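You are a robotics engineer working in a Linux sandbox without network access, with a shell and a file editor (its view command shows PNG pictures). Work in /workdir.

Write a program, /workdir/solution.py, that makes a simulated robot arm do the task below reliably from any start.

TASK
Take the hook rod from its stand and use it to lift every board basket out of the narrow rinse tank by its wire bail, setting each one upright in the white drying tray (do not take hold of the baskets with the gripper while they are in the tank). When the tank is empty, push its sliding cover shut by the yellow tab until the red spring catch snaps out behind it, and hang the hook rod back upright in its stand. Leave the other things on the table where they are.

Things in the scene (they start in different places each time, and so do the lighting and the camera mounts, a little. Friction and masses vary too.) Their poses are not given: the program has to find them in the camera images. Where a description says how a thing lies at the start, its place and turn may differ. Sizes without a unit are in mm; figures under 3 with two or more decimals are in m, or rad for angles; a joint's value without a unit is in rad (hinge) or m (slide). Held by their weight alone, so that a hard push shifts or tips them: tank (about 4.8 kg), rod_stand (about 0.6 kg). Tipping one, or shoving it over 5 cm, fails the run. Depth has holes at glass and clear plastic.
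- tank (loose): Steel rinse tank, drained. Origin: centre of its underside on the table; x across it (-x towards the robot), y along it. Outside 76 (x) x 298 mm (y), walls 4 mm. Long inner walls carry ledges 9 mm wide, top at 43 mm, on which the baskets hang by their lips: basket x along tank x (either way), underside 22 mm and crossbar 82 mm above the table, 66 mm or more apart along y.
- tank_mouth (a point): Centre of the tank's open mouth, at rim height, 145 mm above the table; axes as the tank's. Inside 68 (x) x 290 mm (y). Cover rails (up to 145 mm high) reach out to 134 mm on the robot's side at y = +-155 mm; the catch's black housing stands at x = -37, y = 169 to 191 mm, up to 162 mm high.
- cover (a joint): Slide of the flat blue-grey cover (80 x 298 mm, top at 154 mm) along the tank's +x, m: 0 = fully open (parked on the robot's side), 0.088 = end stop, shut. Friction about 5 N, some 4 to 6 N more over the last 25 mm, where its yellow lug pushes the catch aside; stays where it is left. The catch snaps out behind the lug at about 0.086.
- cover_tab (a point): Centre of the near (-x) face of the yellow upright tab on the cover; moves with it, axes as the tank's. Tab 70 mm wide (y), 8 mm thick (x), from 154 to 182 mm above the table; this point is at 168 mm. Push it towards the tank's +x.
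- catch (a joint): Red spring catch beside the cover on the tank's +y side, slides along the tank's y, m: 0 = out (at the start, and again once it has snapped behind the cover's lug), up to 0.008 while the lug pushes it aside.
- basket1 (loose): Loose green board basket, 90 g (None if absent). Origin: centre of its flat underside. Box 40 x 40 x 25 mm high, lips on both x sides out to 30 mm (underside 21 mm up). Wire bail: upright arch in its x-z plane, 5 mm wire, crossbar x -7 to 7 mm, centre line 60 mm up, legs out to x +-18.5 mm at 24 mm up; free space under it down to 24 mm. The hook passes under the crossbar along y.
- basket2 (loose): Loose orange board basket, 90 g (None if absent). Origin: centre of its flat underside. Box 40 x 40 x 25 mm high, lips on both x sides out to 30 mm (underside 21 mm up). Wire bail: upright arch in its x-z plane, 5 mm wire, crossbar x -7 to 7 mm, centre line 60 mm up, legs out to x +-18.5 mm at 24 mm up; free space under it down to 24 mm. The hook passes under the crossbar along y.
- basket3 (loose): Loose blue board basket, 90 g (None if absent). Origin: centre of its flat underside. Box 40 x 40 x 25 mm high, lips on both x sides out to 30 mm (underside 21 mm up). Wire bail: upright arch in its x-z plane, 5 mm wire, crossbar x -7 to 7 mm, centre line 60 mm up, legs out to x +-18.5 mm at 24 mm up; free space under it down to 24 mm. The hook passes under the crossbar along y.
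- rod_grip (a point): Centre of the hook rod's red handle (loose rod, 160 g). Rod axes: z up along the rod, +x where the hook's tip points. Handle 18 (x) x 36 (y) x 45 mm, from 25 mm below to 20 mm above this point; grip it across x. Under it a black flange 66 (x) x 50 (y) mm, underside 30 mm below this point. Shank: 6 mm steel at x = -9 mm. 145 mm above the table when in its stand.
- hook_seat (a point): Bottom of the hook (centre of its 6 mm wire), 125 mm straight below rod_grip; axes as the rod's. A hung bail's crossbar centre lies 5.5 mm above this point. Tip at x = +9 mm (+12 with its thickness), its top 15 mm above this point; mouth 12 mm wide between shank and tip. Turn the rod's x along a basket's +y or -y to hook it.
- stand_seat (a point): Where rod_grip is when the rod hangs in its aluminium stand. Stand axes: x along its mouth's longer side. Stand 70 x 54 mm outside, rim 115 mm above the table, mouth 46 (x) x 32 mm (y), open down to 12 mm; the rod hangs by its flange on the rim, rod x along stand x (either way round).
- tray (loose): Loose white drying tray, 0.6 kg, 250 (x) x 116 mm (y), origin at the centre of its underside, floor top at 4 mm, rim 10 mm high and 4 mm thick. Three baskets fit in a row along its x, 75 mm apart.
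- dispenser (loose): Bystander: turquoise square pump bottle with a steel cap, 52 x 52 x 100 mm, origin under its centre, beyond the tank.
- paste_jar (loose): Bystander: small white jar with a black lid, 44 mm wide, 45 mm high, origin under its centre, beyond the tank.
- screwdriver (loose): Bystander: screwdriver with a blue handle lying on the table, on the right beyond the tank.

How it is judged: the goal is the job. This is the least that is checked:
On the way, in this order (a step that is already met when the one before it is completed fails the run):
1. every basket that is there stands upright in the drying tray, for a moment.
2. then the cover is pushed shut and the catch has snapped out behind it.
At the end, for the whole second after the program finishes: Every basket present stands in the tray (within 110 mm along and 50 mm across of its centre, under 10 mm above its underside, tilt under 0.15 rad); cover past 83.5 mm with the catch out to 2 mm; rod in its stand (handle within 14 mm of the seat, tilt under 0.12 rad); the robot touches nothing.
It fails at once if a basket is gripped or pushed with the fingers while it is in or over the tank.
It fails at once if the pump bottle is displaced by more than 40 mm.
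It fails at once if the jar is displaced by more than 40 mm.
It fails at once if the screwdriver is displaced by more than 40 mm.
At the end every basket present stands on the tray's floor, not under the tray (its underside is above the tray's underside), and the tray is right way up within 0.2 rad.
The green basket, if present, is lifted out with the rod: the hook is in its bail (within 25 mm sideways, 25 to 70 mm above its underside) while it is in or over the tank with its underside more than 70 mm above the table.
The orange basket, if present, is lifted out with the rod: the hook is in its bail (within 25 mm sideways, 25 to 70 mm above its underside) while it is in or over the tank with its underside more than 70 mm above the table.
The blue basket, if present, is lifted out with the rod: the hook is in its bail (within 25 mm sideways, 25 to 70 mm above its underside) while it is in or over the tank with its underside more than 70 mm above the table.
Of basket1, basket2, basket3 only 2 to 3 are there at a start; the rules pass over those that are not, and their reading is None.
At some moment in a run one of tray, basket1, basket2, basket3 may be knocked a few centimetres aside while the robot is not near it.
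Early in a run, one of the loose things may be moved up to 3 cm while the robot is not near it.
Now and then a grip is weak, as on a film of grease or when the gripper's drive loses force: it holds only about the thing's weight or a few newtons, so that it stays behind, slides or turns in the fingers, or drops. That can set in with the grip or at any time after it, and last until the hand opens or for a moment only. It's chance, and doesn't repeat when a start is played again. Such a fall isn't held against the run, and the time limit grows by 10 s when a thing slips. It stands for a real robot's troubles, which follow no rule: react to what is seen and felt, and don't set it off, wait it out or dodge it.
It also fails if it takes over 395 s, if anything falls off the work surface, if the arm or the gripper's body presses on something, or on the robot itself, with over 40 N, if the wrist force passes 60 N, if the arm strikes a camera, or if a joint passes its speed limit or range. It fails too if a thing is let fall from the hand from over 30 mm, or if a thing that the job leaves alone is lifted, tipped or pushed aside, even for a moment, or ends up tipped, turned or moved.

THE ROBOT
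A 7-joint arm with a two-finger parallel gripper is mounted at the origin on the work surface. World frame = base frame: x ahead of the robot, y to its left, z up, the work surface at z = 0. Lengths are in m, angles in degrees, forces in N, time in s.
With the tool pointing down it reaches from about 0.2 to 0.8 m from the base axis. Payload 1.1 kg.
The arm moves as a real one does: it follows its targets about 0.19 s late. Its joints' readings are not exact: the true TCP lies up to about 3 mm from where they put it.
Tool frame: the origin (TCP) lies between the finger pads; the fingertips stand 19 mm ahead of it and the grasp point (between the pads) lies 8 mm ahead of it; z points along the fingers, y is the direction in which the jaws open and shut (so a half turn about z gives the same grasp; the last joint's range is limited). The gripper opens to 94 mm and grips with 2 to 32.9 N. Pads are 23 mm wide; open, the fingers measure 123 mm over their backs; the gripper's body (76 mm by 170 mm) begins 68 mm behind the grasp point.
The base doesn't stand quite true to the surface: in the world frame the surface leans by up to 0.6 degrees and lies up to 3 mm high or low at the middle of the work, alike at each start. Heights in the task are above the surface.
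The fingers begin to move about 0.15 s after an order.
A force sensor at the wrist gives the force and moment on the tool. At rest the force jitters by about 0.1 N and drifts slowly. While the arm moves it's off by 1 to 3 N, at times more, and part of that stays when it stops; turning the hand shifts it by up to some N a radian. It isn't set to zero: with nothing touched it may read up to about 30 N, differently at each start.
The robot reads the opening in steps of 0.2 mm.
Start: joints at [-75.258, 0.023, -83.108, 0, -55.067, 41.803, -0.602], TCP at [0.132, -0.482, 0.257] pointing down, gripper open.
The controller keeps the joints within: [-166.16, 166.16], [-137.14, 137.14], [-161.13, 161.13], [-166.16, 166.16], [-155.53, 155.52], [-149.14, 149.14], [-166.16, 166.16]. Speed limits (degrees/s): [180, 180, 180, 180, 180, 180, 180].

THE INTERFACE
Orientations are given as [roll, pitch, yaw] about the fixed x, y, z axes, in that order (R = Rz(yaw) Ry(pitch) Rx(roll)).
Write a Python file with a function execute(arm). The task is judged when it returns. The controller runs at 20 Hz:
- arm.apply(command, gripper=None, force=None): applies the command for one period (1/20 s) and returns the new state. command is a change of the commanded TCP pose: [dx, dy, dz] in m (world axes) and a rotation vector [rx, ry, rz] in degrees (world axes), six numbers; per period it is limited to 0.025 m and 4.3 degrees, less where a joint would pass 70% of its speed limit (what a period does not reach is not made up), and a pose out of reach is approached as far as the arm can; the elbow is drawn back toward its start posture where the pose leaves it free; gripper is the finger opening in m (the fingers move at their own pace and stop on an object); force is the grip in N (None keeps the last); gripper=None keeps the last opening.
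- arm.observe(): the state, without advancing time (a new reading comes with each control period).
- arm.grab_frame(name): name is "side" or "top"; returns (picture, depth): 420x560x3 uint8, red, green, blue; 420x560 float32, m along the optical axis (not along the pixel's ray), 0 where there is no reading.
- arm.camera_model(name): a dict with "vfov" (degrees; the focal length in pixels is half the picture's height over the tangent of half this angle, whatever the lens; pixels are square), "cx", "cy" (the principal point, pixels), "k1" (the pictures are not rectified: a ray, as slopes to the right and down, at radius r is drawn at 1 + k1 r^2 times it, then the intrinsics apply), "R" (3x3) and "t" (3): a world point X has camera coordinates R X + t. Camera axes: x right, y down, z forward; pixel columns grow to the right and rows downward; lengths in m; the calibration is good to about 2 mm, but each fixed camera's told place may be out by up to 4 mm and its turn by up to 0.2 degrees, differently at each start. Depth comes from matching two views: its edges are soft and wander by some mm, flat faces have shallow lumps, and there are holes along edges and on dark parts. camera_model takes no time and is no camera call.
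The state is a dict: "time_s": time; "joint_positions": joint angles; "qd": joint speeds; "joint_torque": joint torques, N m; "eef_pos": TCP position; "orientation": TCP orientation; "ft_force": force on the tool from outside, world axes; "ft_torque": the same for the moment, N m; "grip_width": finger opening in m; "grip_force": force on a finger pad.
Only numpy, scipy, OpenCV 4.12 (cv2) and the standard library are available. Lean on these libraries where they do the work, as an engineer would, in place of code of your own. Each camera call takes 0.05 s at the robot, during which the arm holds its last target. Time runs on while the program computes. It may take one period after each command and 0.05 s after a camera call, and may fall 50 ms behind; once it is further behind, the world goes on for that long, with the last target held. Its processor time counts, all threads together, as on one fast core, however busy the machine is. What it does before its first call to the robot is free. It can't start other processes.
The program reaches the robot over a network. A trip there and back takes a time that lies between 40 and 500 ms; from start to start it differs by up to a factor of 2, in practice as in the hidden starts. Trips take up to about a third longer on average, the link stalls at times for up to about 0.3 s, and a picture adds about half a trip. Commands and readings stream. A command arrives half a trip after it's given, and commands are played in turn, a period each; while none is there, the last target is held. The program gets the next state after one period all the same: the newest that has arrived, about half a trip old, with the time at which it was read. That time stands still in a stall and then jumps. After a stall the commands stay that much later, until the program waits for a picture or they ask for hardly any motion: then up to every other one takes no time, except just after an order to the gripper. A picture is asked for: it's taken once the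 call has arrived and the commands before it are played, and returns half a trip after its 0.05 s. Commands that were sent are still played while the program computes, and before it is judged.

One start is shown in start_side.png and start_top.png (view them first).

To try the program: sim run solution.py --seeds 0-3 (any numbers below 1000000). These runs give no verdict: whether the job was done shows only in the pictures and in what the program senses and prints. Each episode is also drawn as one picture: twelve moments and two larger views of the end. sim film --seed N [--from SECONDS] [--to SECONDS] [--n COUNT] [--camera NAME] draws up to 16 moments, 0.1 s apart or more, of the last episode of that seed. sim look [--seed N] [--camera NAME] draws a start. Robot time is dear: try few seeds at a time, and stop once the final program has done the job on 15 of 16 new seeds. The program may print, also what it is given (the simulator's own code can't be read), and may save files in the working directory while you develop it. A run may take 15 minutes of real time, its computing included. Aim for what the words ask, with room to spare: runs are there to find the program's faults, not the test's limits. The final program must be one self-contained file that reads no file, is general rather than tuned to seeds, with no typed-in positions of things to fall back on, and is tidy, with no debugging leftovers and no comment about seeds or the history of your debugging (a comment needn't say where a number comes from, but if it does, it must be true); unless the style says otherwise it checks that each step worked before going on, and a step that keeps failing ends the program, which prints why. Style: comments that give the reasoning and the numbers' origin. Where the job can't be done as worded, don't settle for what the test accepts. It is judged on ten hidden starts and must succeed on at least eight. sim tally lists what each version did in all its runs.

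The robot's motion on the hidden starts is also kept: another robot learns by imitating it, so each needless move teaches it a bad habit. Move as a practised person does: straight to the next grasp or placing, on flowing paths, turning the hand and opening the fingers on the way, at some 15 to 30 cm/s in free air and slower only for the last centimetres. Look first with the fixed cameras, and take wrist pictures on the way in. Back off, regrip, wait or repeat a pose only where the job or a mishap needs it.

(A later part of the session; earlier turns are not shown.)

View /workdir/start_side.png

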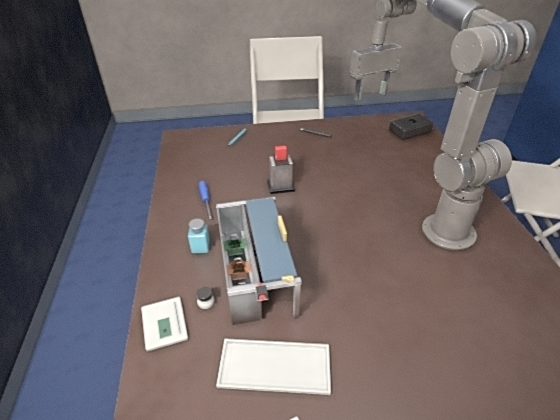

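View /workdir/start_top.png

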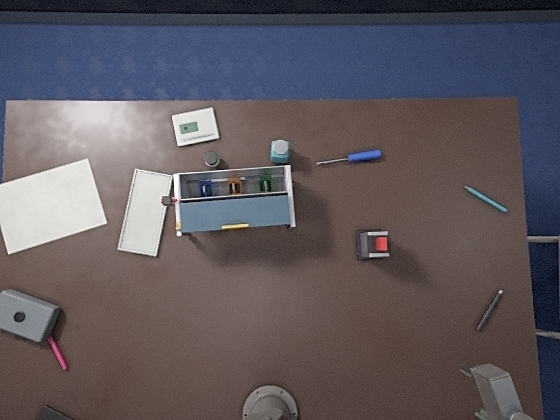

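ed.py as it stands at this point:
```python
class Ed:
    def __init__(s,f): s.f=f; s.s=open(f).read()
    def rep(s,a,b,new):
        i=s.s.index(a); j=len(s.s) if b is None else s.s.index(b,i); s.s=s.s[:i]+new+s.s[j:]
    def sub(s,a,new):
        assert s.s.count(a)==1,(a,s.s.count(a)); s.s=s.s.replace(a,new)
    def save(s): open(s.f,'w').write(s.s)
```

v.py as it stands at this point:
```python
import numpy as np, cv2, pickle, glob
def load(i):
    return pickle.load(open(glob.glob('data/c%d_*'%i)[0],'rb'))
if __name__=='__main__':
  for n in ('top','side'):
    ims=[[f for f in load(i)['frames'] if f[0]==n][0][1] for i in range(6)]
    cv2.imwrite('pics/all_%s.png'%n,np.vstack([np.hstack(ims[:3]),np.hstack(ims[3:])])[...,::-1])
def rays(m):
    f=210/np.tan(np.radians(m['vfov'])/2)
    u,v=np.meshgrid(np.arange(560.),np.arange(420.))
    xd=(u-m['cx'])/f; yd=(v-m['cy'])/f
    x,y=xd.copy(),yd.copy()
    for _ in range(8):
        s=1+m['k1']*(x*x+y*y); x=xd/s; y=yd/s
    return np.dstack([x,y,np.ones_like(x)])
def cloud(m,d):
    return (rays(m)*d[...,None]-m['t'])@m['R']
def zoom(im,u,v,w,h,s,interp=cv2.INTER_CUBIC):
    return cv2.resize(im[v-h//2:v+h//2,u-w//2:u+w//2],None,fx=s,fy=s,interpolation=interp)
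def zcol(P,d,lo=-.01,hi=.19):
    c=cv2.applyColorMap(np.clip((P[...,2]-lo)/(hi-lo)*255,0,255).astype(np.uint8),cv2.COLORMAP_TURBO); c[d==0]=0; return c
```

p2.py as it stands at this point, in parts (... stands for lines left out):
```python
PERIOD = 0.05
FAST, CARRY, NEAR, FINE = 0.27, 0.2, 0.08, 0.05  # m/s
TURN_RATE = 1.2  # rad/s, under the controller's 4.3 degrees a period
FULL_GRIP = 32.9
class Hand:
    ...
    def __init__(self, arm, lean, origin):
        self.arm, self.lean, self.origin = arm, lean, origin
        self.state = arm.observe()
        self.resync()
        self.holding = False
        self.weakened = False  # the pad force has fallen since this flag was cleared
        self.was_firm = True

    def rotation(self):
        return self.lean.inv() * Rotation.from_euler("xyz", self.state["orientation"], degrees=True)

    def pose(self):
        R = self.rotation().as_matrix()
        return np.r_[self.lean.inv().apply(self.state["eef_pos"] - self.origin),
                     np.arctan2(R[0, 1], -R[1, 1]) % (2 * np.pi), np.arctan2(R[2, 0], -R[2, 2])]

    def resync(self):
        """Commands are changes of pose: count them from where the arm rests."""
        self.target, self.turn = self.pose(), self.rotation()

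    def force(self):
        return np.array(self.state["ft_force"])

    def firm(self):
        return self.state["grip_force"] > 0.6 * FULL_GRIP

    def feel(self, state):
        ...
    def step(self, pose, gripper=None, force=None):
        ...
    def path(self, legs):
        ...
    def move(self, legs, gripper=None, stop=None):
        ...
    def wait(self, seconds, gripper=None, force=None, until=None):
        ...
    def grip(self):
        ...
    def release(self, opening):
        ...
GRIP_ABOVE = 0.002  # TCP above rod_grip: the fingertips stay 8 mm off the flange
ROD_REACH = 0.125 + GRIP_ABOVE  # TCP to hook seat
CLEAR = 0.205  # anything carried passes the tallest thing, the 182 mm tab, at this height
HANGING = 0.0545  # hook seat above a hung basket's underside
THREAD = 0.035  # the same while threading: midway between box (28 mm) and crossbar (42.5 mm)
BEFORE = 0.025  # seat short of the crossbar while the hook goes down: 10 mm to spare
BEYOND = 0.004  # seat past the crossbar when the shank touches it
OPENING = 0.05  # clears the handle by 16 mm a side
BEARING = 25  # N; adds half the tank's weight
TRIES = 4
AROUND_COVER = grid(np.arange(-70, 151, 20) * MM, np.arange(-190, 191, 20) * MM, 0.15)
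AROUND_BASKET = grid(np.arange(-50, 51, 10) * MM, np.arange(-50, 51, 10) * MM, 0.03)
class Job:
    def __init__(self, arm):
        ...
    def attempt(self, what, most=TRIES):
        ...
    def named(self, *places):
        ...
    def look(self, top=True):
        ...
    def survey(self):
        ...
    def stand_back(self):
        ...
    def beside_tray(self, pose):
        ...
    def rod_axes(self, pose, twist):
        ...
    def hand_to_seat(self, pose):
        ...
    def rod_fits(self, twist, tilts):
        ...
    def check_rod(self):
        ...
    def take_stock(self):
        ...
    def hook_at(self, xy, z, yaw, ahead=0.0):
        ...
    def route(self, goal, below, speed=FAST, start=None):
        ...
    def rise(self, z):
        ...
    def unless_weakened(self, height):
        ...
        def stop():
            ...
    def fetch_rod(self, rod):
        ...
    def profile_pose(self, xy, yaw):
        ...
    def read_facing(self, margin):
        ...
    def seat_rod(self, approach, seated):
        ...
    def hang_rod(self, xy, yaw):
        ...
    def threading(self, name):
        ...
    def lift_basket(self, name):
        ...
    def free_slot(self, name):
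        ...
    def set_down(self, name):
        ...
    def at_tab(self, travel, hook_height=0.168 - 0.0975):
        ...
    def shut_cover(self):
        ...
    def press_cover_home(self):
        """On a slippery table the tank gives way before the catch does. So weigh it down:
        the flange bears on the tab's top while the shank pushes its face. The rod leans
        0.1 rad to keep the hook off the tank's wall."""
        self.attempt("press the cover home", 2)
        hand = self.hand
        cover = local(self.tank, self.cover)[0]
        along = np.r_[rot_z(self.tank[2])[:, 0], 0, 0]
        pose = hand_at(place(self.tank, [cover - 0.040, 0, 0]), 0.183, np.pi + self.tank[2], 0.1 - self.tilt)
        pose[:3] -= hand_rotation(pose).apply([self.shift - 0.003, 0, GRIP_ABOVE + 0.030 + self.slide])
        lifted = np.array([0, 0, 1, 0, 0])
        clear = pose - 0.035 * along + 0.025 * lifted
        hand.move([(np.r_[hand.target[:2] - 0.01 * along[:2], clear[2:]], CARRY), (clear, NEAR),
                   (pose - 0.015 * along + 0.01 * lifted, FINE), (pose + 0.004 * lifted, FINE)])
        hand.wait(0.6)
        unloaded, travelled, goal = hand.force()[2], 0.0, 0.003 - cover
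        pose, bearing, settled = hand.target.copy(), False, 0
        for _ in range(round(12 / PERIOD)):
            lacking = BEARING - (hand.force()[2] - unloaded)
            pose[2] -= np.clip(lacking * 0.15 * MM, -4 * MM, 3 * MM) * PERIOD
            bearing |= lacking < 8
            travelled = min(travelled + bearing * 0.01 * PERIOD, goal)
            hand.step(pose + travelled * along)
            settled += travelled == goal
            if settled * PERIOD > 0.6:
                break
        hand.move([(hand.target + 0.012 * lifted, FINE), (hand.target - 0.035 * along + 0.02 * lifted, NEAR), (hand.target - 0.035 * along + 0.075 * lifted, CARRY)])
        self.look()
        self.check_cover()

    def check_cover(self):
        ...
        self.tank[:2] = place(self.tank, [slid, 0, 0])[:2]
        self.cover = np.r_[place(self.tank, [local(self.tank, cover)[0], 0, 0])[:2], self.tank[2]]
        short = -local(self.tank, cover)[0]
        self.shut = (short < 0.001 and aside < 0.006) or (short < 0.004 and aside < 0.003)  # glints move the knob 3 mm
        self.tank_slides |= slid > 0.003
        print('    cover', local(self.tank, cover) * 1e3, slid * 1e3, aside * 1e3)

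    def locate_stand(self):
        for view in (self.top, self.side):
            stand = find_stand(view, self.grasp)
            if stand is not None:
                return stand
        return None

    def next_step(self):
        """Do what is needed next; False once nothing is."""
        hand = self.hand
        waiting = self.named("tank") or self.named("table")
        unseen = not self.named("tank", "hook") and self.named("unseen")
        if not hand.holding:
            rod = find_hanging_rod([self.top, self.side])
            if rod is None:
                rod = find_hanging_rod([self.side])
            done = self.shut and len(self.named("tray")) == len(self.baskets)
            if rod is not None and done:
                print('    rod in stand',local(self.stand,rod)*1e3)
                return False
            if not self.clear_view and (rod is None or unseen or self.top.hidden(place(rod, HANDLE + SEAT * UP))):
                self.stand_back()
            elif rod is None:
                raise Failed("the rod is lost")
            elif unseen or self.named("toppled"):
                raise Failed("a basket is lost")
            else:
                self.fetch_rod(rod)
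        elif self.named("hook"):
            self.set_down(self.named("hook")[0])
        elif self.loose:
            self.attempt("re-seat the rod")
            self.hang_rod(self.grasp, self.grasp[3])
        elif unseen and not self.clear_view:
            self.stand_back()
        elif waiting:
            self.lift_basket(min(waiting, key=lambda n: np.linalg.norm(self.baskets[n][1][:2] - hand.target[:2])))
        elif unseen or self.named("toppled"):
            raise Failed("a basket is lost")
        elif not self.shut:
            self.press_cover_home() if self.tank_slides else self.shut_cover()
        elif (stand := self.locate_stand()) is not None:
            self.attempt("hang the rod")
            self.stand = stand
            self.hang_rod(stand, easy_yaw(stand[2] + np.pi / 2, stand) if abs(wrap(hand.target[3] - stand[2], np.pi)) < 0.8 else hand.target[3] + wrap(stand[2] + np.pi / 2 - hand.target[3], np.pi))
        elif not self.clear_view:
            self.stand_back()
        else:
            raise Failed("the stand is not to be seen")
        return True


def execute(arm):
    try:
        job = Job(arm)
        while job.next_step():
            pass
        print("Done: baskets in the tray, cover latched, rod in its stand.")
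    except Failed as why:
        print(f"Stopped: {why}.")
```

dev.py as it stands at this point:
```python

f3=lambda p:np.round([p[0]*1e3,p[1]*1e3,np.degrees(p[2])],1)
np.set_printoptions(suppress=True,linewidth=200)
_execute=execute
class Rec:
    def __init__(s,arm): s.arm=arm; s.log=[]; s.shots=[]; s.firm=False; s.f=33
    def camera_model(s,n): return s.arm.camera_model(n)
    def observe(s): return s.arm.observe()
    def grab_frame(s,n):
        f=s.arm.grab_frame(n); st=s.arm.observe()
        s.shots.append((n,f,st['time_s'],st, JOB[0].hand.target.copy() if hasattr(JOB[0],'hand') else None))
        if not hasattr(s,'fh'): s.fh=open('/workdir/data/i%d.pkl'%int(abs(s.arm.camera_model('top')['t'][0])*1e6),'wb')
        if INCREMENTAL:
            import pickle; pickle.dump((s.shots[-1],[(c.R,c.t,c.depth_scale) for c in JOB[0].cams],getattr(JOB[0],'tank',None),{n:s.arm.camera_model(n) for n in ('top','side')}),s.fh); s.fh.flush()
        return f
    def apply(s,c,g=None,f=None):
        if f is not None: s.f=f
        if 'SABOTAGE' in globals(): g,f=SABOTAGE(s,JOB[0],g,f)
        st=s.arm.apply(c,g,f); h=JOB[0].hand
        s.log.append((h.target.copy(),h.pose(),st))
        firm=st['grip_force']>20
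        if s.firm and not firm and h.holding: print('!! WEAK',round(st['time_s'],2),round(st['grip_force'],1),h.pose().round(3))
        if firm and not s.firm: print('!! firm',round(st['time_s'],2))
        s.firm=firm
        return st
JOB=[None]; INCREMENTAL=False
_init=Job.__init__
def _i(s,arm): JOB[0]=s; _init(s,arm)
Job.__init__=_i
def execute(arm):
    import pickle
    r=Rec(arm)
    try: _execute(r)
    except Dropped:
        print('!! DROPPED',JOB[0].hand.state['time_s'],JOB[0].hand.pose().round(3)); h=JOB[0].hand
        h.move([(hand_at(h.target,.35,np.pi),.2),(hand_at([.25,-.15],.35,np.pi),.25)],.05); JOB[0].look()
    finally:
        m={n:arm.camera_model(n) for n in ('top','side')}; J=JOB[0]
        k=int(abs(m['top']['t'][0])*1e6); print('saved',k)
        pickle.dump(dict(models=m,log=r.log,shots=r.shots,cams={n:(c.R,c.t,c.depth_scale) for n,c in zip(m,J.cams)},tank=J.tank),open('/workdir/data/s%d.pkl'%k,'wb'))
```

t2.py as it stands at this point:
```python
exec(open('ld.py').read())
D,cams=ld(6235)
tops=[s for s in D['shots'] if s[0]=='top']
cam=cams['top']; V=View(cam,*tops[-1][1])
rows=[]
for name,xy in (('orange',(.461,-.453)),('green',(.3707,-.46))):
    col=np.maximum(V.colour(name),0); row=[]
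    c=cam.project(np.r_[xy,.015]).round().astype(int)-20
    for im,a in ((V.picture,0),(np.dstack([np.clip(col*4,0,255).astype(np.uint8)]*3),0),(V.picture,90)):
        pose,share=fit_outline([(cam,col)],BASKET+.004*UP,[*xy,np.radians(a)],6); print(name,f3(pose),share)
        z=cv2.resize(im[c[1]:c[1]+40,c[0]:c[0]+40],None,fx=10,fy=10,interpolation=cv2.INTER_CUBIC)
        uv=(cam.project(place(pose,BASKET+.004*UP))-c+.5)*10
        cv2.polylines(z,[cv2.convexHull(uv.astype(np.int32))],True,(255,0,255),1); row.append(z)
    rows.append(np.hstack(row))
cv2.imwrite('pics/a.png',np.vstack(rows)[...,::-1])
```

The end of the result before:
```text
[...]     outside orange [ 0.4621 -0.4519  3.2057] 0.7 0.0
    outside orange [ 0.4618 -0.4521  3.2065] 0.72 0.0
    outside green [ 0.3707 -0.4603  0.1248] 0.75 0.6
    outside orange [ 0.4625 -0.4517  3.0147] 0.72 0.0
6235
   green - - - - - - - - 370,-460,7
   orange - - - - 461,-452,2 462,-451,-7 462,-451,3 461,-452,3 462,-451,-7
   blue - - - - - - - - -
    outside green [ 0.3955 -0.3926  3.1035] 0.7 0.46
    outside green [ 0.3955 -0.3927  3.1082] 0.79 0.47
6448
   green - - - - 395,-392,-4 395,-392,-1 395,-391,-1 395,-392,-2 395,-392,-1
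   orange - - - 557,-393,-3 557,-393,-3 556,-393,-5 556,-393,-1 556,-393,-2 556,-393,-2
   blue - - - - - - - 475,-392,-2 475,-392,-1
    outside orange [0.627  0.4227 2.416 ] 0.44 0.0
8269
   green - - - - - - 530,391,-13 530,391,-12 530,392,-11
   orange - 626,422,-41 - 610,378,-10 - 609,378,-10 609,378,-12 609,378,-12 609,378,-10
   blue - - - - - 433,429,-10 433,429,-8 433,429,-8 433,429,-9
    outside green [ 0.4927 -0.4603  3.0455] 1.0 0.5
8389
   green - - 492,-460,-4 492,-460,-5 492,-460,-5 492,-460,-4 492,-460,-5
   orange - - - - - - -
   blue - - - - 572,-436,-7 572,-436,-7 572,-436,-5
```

```bash
cd /workdir; cat > e.py <<'E'
from ed import Ed
e=Ed('p2.py')
e.sub('''        self.resync()
        self.holding = False
        self.weakened''','''        self.target, self.turn = self.pose(), self.rotation()  # commands are changes: count from here
        self.holding = False
        self.weakened''')
e.rep('    def resync(self)','    def force(self)','')
e.sub('''            pose[2] -= np.clip(lacking * 0.15 * MM, -4 * MM, 3 * MM) * PERIOD
''','''            touching = lacking < BEARING - 3
            pose[2] -= (np.clip(lacking * 0.15, -4, 3) if touching or bearing else 7) * MM * PERIOD
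''')
e.sub('''        hand.move([(hand.target + 0.012 * lifted, FINE), (hand.target - 0.035 * along + 0.02 * lifted, NEAR), (hand.target - 0.035 * along + 0.075 * lifted, CARRY)])
''','''        hand.move([(hand.target + 0.012 * lifted, FINE), (hand.target - 0.035 * along + 0.02 * lifted, NEAR),
                   (hand.target - 0.035 * along + 0.075 * lifted, CARRY)])
''')
e.rep('    def locate_stand','def execute','''    def locate_stand(self):
        for view in (self.top, self.side):
            stand = find_stand(view, self.grasp)
            if stand is not None:
                return stand
        return None

    def recover(self):
        """The rod has left the fingers: get clear of it and see where it has got to."""
        print(f"{self.hand.state['time_s']:5.1f} s: the rod has slipped out")
        self.hand.move(self.rise(0.3), OPENING)
        self.stand_back()

    def next_step(self):
        """Do what is needed next; False once nothing is."""
        hand = self.hand
        waiting = self.named("tank") or self.named("table")
        unseen = not self.named("tank", "hook") and self.named("unseen")
        if not hand.holding:
            rod = find_hanging_rod([self.top, self.side])
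            if rod is None:
                rod = find_hanging_rod([self.side])
            done = self.shut and len(self.named("tray")) == len(self.baskets)
            if rod is not None and done:
                print('    rod in stand',local(self.stand,rod)*1e3)
                return False
            if not self.clear_view and (rod is None or unseen or self.top.hidden(place(rod, HANDLE + SEAT * UP))):
                self.stand_back()
            elif rod is None:
                raise Failed("the rod is lost")
            elif unseen or self.named("toppled"):
                raise Failed("a basket is lost")
            else:
                self.fetch_rod(rod)
        elif self.named("hook"):
            self.set_down(self.named("hook")[0])
        elif self.loose:
            self.attempt("re-seat the rod")
            stand = self.locate_stand()
            self.hang_rod(self.grasp if stand is None else stand, self.grasp[3])
        elif (unseen or self.named("toppled") and not waiting) and not self.clear_view:
            self.stand_back()
        elif waiting:
            self.lift_basket(min(waiting, key=lambda n: np.linalg.norm(self.baskets[n][1][:2] - hand.target[:2])))
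        elif unseen or self.named("toppled"):
            raise Failed("a basket is lost")
        elif not self.shut and self.tank_slides:
            self.press_cover_home()
        elif not self.shut:
            self.shut_cover()
        elif (stand := self.locate_stand()) is not None:
            self.attempt("hang the rod")
            self.stand = stand
            self.hang_rod(stand, easy_yaw(stand[2] + np.pi / 2, stand) if abs(wrap(hand.target[3] - stand[2], np.pi)) < 0.8 else hand.target[3] + wrap(stand[2] + np.pi / 2 - hand.target[3], np.pi))
        elif not self.clear_view:
            self.stand_back()
        else:
            raise Failed("the stand is not to be seen")
        return True


''')
e.sub('''        while job.next_step():
            pass
''','''        busy = True
        while busy:
            try:
                busy = job.next_step()
            except Dropped:
                job.recover()
''')
e.save()
E
python3 e.py; cat p1.py p2.py dev.py > exp.py; for s in 6 8 12 16; do sim run exp.py --seeds $s > out_$s.txt 2>&1 & done; wait; for s in 6 8 12 16; do cut -c1-220 out_$s.txt; done
```

```text
seed 6: ran (77.78 s, 1.56 s of it while the program computed)
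  peaks (forces smoothed over 0.04 s; joint_speed as a share of its limit): {'wrist_N': 9.98, 'joint_speed': 0.5}
  printed:
      0.8 s: take the rod
    !! firm 5.51
        facing 0.319 0.494
        rod [ 0.49 -1.64 -0.02  0.  ] [ 0.49 -1.64 -0.02  0.  ] False
        [ 670.5 -105.7   -2.1] True [487.8 305.3   8.1] {'green': ('tank', [666.1, -186.0, -2.1]), 'orange': ('tank', [672.5, -23.9, -2.1]), 'blue': ('tank', [671.1, -111.7, -2.1])}
      8.7 s: hook the green basket
        rod [ 0.25  4.08  1.1  -3.  ] [ 0.24  2.72 -0.87  0.  ] False
        [ 670.5 -105.7   -2.1] True [487.8 305.1   8. ] {'green': ('hook', [666.1, -186.0, -2.1]), 'orange': ('tank', [672.5, -23.9, -2.1]), 'blue': ('tank', [670.8, -111.7, -2.1])}
     16.7 s: set the green basket down
        rod [0.36 1.44 0.   0.  ] [0.36 1.44 0.   0.  ] False
        [ 670.5 -105.7   -2.1] False [487.8 305.1   8. ] {'green': ('unseen', [567.0, 316.2, 188.0]), 'orange': ('tank', [672.6, -24.0, -2.1]), 'blue': ('tank', [671.1, -111.8, -2.1])}
     21.4 s: hook the orange basket
        rod [0.27 2.73 0.44 0.  ] [0.27 2.73 0.44 0.  ] False
        [ 670.5 -105.7   -2.1] True [502.  367.6   8.9] {'green': ('table', [572.6, 309.6, 6.0]), 'orange': ('hook', [672.6, -24.0, -2.1]), 'blue': ('tank', [670.8, -111.7, -2.1])}
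     28.8 s: set the orange basket down
        rod [ 0.46  2.88 -1.14  0.  ] [ 0.46  2.88 -1.14  0.  ] False
        [ 670.5 -105.7   -2.1] True [501.1 373.8   7. ] {'green': ('unseen', [572.6, 309.6, 6.0]), 'orange': ('unseen', [581.1, 380.0, 188.9]), 'blue': ('tank', [671.1, -111.8, -2.1])}
     34.7 s: hook the blue basket
        rod [0.24 4.08 2.55 0.  ] [0.24 4.08 2.55 0.  ] False
        [ 670.5 -105.7   -2.1] True [502.  368.    8.5] {'green': ('table', [572.2, 309.3, 5.2]), 'orange': ('tray', [580.7, 386.2, 4.2]), 'blue': ('hook', [671.1, -111.8, -2.1])}
     43.0 s: set the blue basket down
        rod [0.4  2.89 0.23 0.  ] [0.4  2.89 0.23 0.  ] False
        [ 670.5 -105.7   -2.1] True [502.7 369.1   8.5] {'green': ('unseen', [572.2, 309.3, 5.2]), 'orange': ('tray', [580.7, 386.3, 3.8]), 'blue': ('tray', [422.4, 357.3, 13.4])}
        rod [0.43 1.45 0.32 0.  ] [0.43 1.45 0.32 0.  ] False
        [ 670.5 -105.7   -2.1] True [501.9 368.3   8.3] {'green': ('table', [572.2, 309.3, 6.1]), 'orange': ('tray', [580.7, 386.2, 3.5]), 'blue': ('tray', [422.1, 357.5, 12.6])}
     50.5 s: hook the green basket
        rod [0.33 4.08 0.4  0.  ] [0.33 4.08 0.4  0.  ] False
        [ 670.5 -105.7   -2.1] True [502.1 366.8   7.8] {'green': ('hook', [572.2, 309.3, 6.1]), 'orange': ('tray', [580.5, 386.1, 1.7]), 'blue': ('tray', [422.0, 357.3, 13.9])}
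     57.0 s: set the green basket down
        rod [ 0.42  0.   -1.36  0.  ] [ 0.42  0.   -1.36  0.  ] False
        outside green [0.504  0.3691 0.0004] 0.96 0.52
        [ 670.5 -105.7   -2.1] True [502.  367.8   8.1] {'green': ('tray', [504.0, 369.1, 0.0]), 'orange': ('tray', [580.6, 386.0, -0.0]), 'blue': ('tray', [422.1, 357.3, 13.4])}
     63.0 s: shut the cover
        met -0.0027550776353546928
        cover [ 0.79245357 -0.04172347] -0.34229067926177387 0.023434906865987815
     70.0 s: hang the rod
        outside green [0.504  0.369  0.0168] 0.96 0.51
        [ 670.2 -105.7   -2.1] True [502.  367.8   8.1] {'green': ('tray', [504.0, 369.0, 1.0]), 'orange': ('tray', [580.5, 386.0, 0.4]), 'blue': ('tray', [422.0, 357.3, 13.9])}
        rod in stand [ 2.75206886 -1.34946398]
    Done: baskets in the tray, cover latched, rod in its stand.
    saved 33049
seed 6 drawn, picture: /workdir/pics/film_34_6.png
1 run
seed 8: ran (50.13 s, 1.01 s of it while the program computed)
  peaks (forces smoothed over 0.04 s; joint_speed as a share of its limit): {'wrist_N': 9.52, 'joint_speed': 0.39}
  printed:
      1.0 s: take the rod
    !! firm 5.53
        facing 0.162 0.292
        rod [ 0.29 -1.59 -0.13  0.  ] [ 0.29 -1.59 -0.13  0.  ] False
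        [594.3  70.1   4.8] True [489.9 375.4  -5.6] {'green': ('tank', [592.1, 68.1, 4.8]), 'blue': ('tank', [586.7, 157.6, 4.8])}
      9.0 s: hook the green basket
        rod [ 0.32 -2.74 -0.27  0.  ] [ 0.32 -2.74 -0.27  0.  ] False
        [594.3  70.1   4.8] True [489.8 374.8  -5.8] {'green': ('hook', [592.1, 68.1, 4.8]), 'blue': ('tank', [586.4, 189.8, 4.8])}
     16.5 s: set the green basket down
        rod [ 0.31 -2.85 -0.23  0.  ] [ 0.31 -2.85 -0.23  0.  ] False
        outside green [0.5329 0.3703 2.5128] 0.83 0.51
        [594.3  70.1   4.8] True [489.9 374.9  -5.9] {'green': ('tray', [532.9, 370.3, 144.0]), 'blue': ('tank', [586.7, 190.1, 4.8])}
     21.1 s: hook the blue basket
        rod [ 0.43 -2.76 -4.18  3.  ] [ 0.39 -1.38  0.68  0.  ] False
        outside green [0.5353 0.3736 2.9277] 0.9 0.51
        [594.3  70.1   4.8] True [489.8 374.7  -5.3] {'green': ('tray', [535.3, 373.6, 167.7]), 'blue': ('hook', [586.7, 190.1, 4.8])}
     29.0 s: set the blue basket down
        rod [ 0.31 -1.48 -1.43  0.  ] [ 0.31 -1.48 -1.43  0.  ] False
        outside green [0.5352 0.3736 2.9284] 0.93 0.51
        [594.3  70.1   4.8] True [489.9 375.4  -5.6] {'green': ('tray', [535.2, 373.6, 167.8]), 'blue': ('tray', [444.6, 382.9, 0.9])}
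     34.5 s: shut the cover
        met -0.002279026694411731
        cover [ 2.30973839 -0.07835265] -1.2152485241745878 -1.0714128196722683
     41.5 s: hang the rod
        [593.1  70.    4.8] True [489.9 375.6  -5.6] {'green': ('tray', [535.7, 373.2, 171.9]), 'blue': ('tray', [444.5, 382.1, 2.2])}
        rod in stand [ 2.72260595 -2.54217802]
    Done: baskets in the tray, cover latched, rod in its stand.
    saved 20798
seed 8 drawn, picture: /workdir/pics/film_35_8.png
1 run
seed 12: ran (61.13 s, 1.24 s of it while the program computed)
  peaks (forces smoothed over 0.04 s; joint_speed as a share of its limit): {'wrist_N': 9.94, 'joint_speed': 0.38}
  printed:
      1.0 s: take the rod
    !! firm 7.52
        facing 0.382 0.446
        rod [0.45 2.87 1.31 0.  ] [0.45 2.87 1.31 0.  ] False
        [585.3  38.4  -5.7] True [ 532.4 -238.6    0.7] {'green': ('tank', [574.8, -55.6, -5.7]), 'orange': ('tank', [595.0, 130.5, -5.7]), 'blue': ('tank', [588.0, 48.8, -5.7])}
     10.6 s: hook the orange basket
        rod [ 0.4   1.64 -3.08  3.  ] [0.39 1.64 1.42 0.  ] False
        [585.3  38.4  -5.7] True [ 532.7 -237.4    0.9] {'green': ('tank', [576.9, -54.5, -5.7]), 'orange': ('hook', [595.0, 130.5, -5.7]), 'blue': ('tank', [587.6, 49.2, -5.7])}
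     17.8 s: set the orange basket down
        rod [0.4  3.34 1.37 0.  ] [0.4  3.34 1.37 0.  ] False
        [585.3  38.4  -5.7] False [ 532.7 -237.4    0.9] {'green': ('tank', [577.1, -54.6, -5.7]), 'orange': ('unseen', [612.7, -236.1, 180.9]), 'blue': ('tank', [587.7, 48.7, -5.7])}
     22.2 s: hook the green basket
        rod [0.44 1.65 0.06 0.  ] [0.44 1.65 0.06 0.  ] False
        [585.3  38.8  -5.5] True [ 532.4 -238.3    0.5] {'green': ('hook', [577.1, -54.6, -5.7]), 'orange': ('tray', [609.3, -234.2, 177.6]), 'blue': ('tank', [587.9, 48.9, -5.5])}
     28.7 s: set the green basket down
        rod [0.42 1.67 0.04 0.  ] [0.42 1.67 0.04 0.  ] False
        [585.3  38.8  -5.5] True [ 532.5 -238.     0.8] {'green': ('unseen', [452.4, -239.0, 180.5]), 'orange': ('tray', [609.3, -234.3, 177.4]), 'blue': ('tank', [587.6, 49.0, -5.5])}
     33.4 s: hook the blue basket
        rod [0.53 1.65 1.5  0.  ] [0.53 1.65 1.5  0.  ] False
        [585.3  38.8  -5.5] True [ 532.2 -237.7    0.6] {'green': ('unseen', [452.4, -239.0, 180.5]), 'orange': ('unseen', [609.3, -234.3, 177.4]), 'blue': ('hook', [587.6, 49.0, -5.5])}
     40.8 s: set the blue basket down
        rod [ 0.41  0.   -2.49  0.  ] [ 0.41  0.   -2.49  0.  ] False
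        outside green [ 0.4488 -0.2393  3.0272] 0.55 0.44
        [585.3  38.8  -5.5] True [ 532.3 -238.5    0.7] {'green': ('tray', [448.8, -239.3, 173.4]), 'orange': ('tray', [609.3, -234.4, 177.6]), 'blue': ('tray', [532.0, -236.6, 177.7])}
     46.4 s: shut the cover
        met -0.003550434666435717
        cover [0.39664113 0.52498143] 0.3055079107240899 0.24160252063581966
     53.3 s: hang the rod
        outside green [ 0.4488 -0.239   3.0268] 0.57 0.45
        [585.6  38.7  -5.5] True [ 532.3 -238.6    0.7] {'green': ('tray', [448.8, -239.0, 173.4]), 'orange': ('tray', [609.3, -234.3, 177.8]), 'blue': ('tray', [532.0, -236.5, 177.1])}
        rod in stand [ 3.30633984 -0.69319674]
    Done: baskets in the tray, cover latched, rod in its stand.
    saved 5683
seed 12 drawn, picture: /workdir/pics/film_36_12.png
1 run
seed 16: ran (57.48 s, 0.85 s of it while the program computed)
  peaks (forces smoothed over 0.04 s; joint_speed as a share of its limit): {'wrist_N': 9.59, 'joint_speed': 0.27}
  printed:
      1.1 s: take the rod
    !! firm 7.8
        facing 0.386 0.529
        rod [ 0.53  0.   -2.32  0.  ] [ 0.53  0.   -2.32  0.  ] False
        [ 564.2 -110.6   -2.6] True [ 416.1 -452.8    4.3] {'green': ('tank', [558.2, -203.3, -2.6]), 'orange': ('tank', [568.5, -14.7, -2.6])}
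     11.5 s: hook the orange basket
        rod [ 0.43 -1.73 -3.38  0.  ] [ 0.43 -1.73 -3.38  0.  ] False
        [ 564.2 -110.6   -2.6] True [ 416.  -452.5    4.4] {'green': ('tank', [558.6, -203.3, -2.6]), 'orange': ('hook', [568.5, -14.7, -2.6])}
     19.3 s: set the orange basket down
        rod [ 0.44 -1.71 -1.63  0.  ] [ 0.44 -1.71 -1.63  0.  ] False
        [ 564.2 -111.6   -2.8] True [ 416.6 -452.3    4.5] {'green': ('tank', [558.4, -202.9, -2.8]), 'orange': ('unseen', [460.9, -449.0, 184.4])}
     24.0 s: hook the green basket
        rod [ 0.41 -1.73 -5.18  0.  ] [ 0.41 -1.73 -5.18  0.  ] False
        on hook [np.int64(19), np.int64(0), np.int64(0)]
        outside orange [ 0.4614 -0.4519  0.2536] 0.63 0.0
        [ 564.2 -111.6   -2.8] True [ 416.  -452.7    4.2] {'green': ('unseen', [558.4, -202.9, -2.8]), 'orange': ('tray', [461.4, -451.9, 14.5])}
        rod [ 0.41 -1.6  -4.78  0.  ] [ 0.41 -1.6  -4.78  0.  ] False
        outside orange [ 0.4612 -0.4518  0.2707] 0.63 0.0
        [ 564.2 -111.6   -2.8] True [ 416.  -452.8    4.3] {'green': ('hook', [558.4, -202.9, -2.8]), 'orange': ('tray', [461.2, -451.8, 15.5])}
     34.2 s: set the green basket down
        rod [ 0.3   0.   -2.64  0.  ] [ 0.3   0.   -2.64  0.  ] False
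        outside green [ 0.3761 -0.4607  0.1562] 0.75 0.56
        outside orange [ 0.4611 -0.4518  0.2091] 0.7 0.0
        [ 564.2 -111.6   -2.8] True [ 416.  -452.8    4.3] {'green': ('tray', [376.1, -460.7, 8.9]), 'orange': ('tray', [461.1, -451.8, 12.0])}
     41.5 s: shut the cover
        met -0.004149760928255595
        cover [-0.39039434  1.13634179] 0.3111784817346752 0.411595116909691
     48.7 s: hang the rod
        outside green [ 0.3763 -0.4605  0.2136] 0.79 0.58
        outside orange [ 0.4616 -0.4521  0.1485] 0.66 0.0
        [ 564.5 -111.6   -2.8] True [ 416.  -452.8    4.3] {'green': ('tray', [376.3, -460.5, 12.2]), 'orange': ('tray', [461.6, -452.1, 8.5])}
        rod in stand [ 0.85786637 -7.87632012]
    Done: baskets in the tray, cover latched, rod in its stand.
    saved 6235
seed 16 drawn, picture: /workdir/pics/film_37_16.png
1 run
```

View /workdir/pics/film_37_16.png

```bash
cd /workdir; cat > t2.py <<'E'
exec(open('ld.py').read())
from v import zoom
D,cams=ld(6235)
sides=[s for s in D['shots'] if s[0]=='side']
row=[]
for s in sides[2:8]:
    V=View(cams['side'],*s[1]); p=s[4][:3]-[0,0,.1]
    c=cams['side'].project(p).astype(int)
    row.append(zoom(V.picture,c[0],c[1],80,120,3))
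    close = np.linalg.norm(V.points - (s[4][:3]-[0,0,.167]), axis=2) < 0.06
    print(s[2],close.sum(),[[int(np.sum(close&(V.colour(n)>t))) for t in (10,15,20)] for n in COLOURS])
cv2.imwrite('pics/a.png',np.hstack(row)[...,::-1])
E
python3 t2.py
```

View /workdir/pics/a.png

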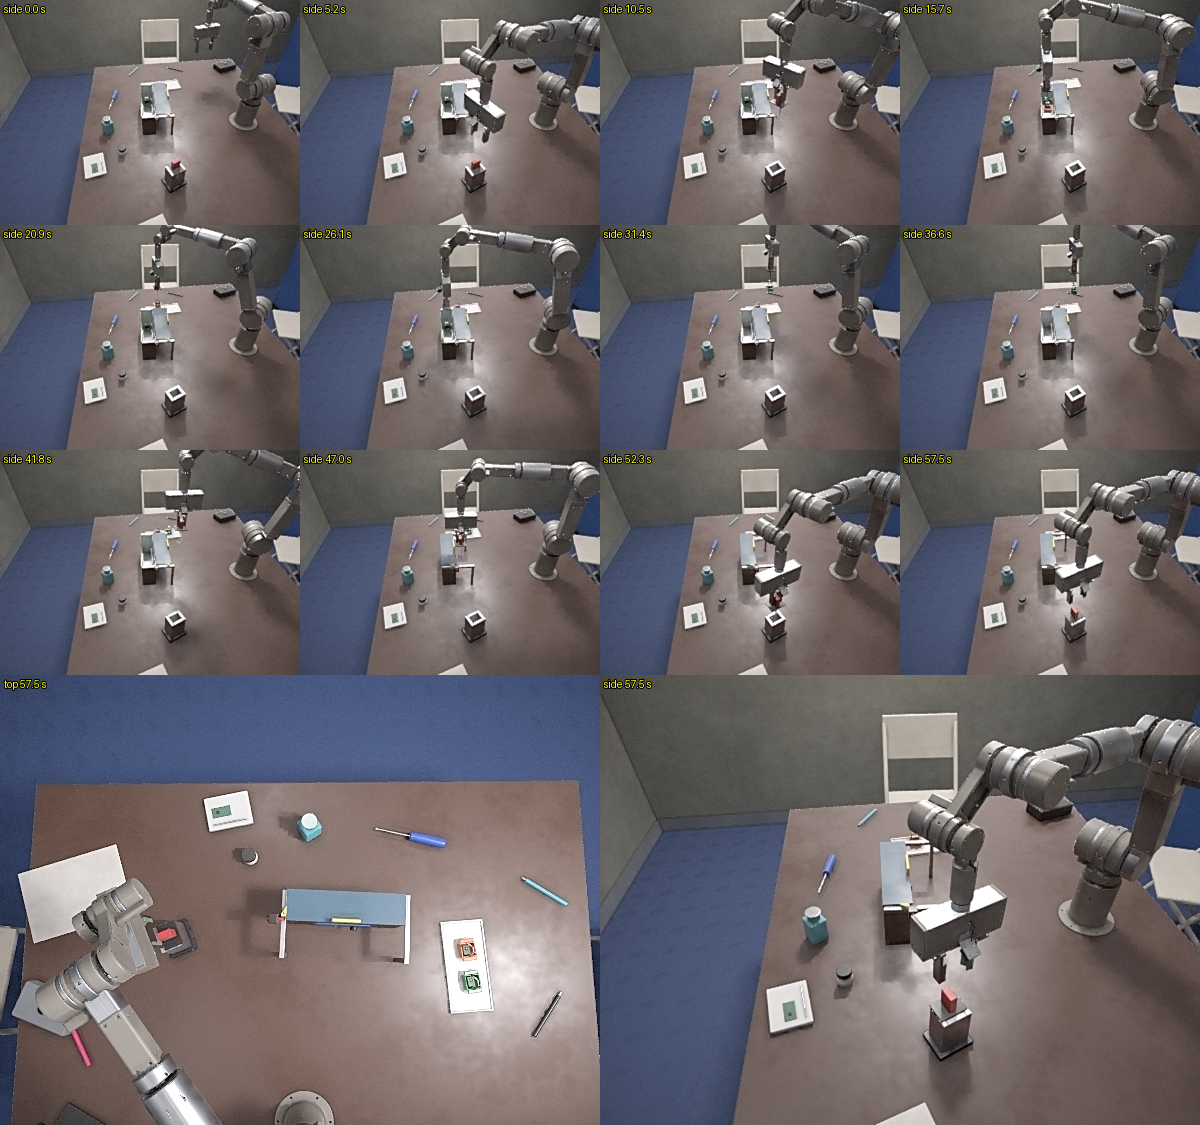

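```text
11.4917 0 [[0, 0, 0], [0, 0, 0], [0, 0, 0]]
19.3417 51 [[0, 0, 0], [51, 51, 50], [0, 0, 0]]
23.9667 0 [[0, 0, 0], [0, 0, 0], [0, 0, 0]]
31.325 48 [[45, 38, 19], [0, 0, 0], [0, 0, 0]]
34.225 169 [[151, 140, 105], [0, 0, 0], [0, 0, 0]]
41.475 2 [[0, 0, 0], [0, 0, 0], [0, 0, 0]]
```

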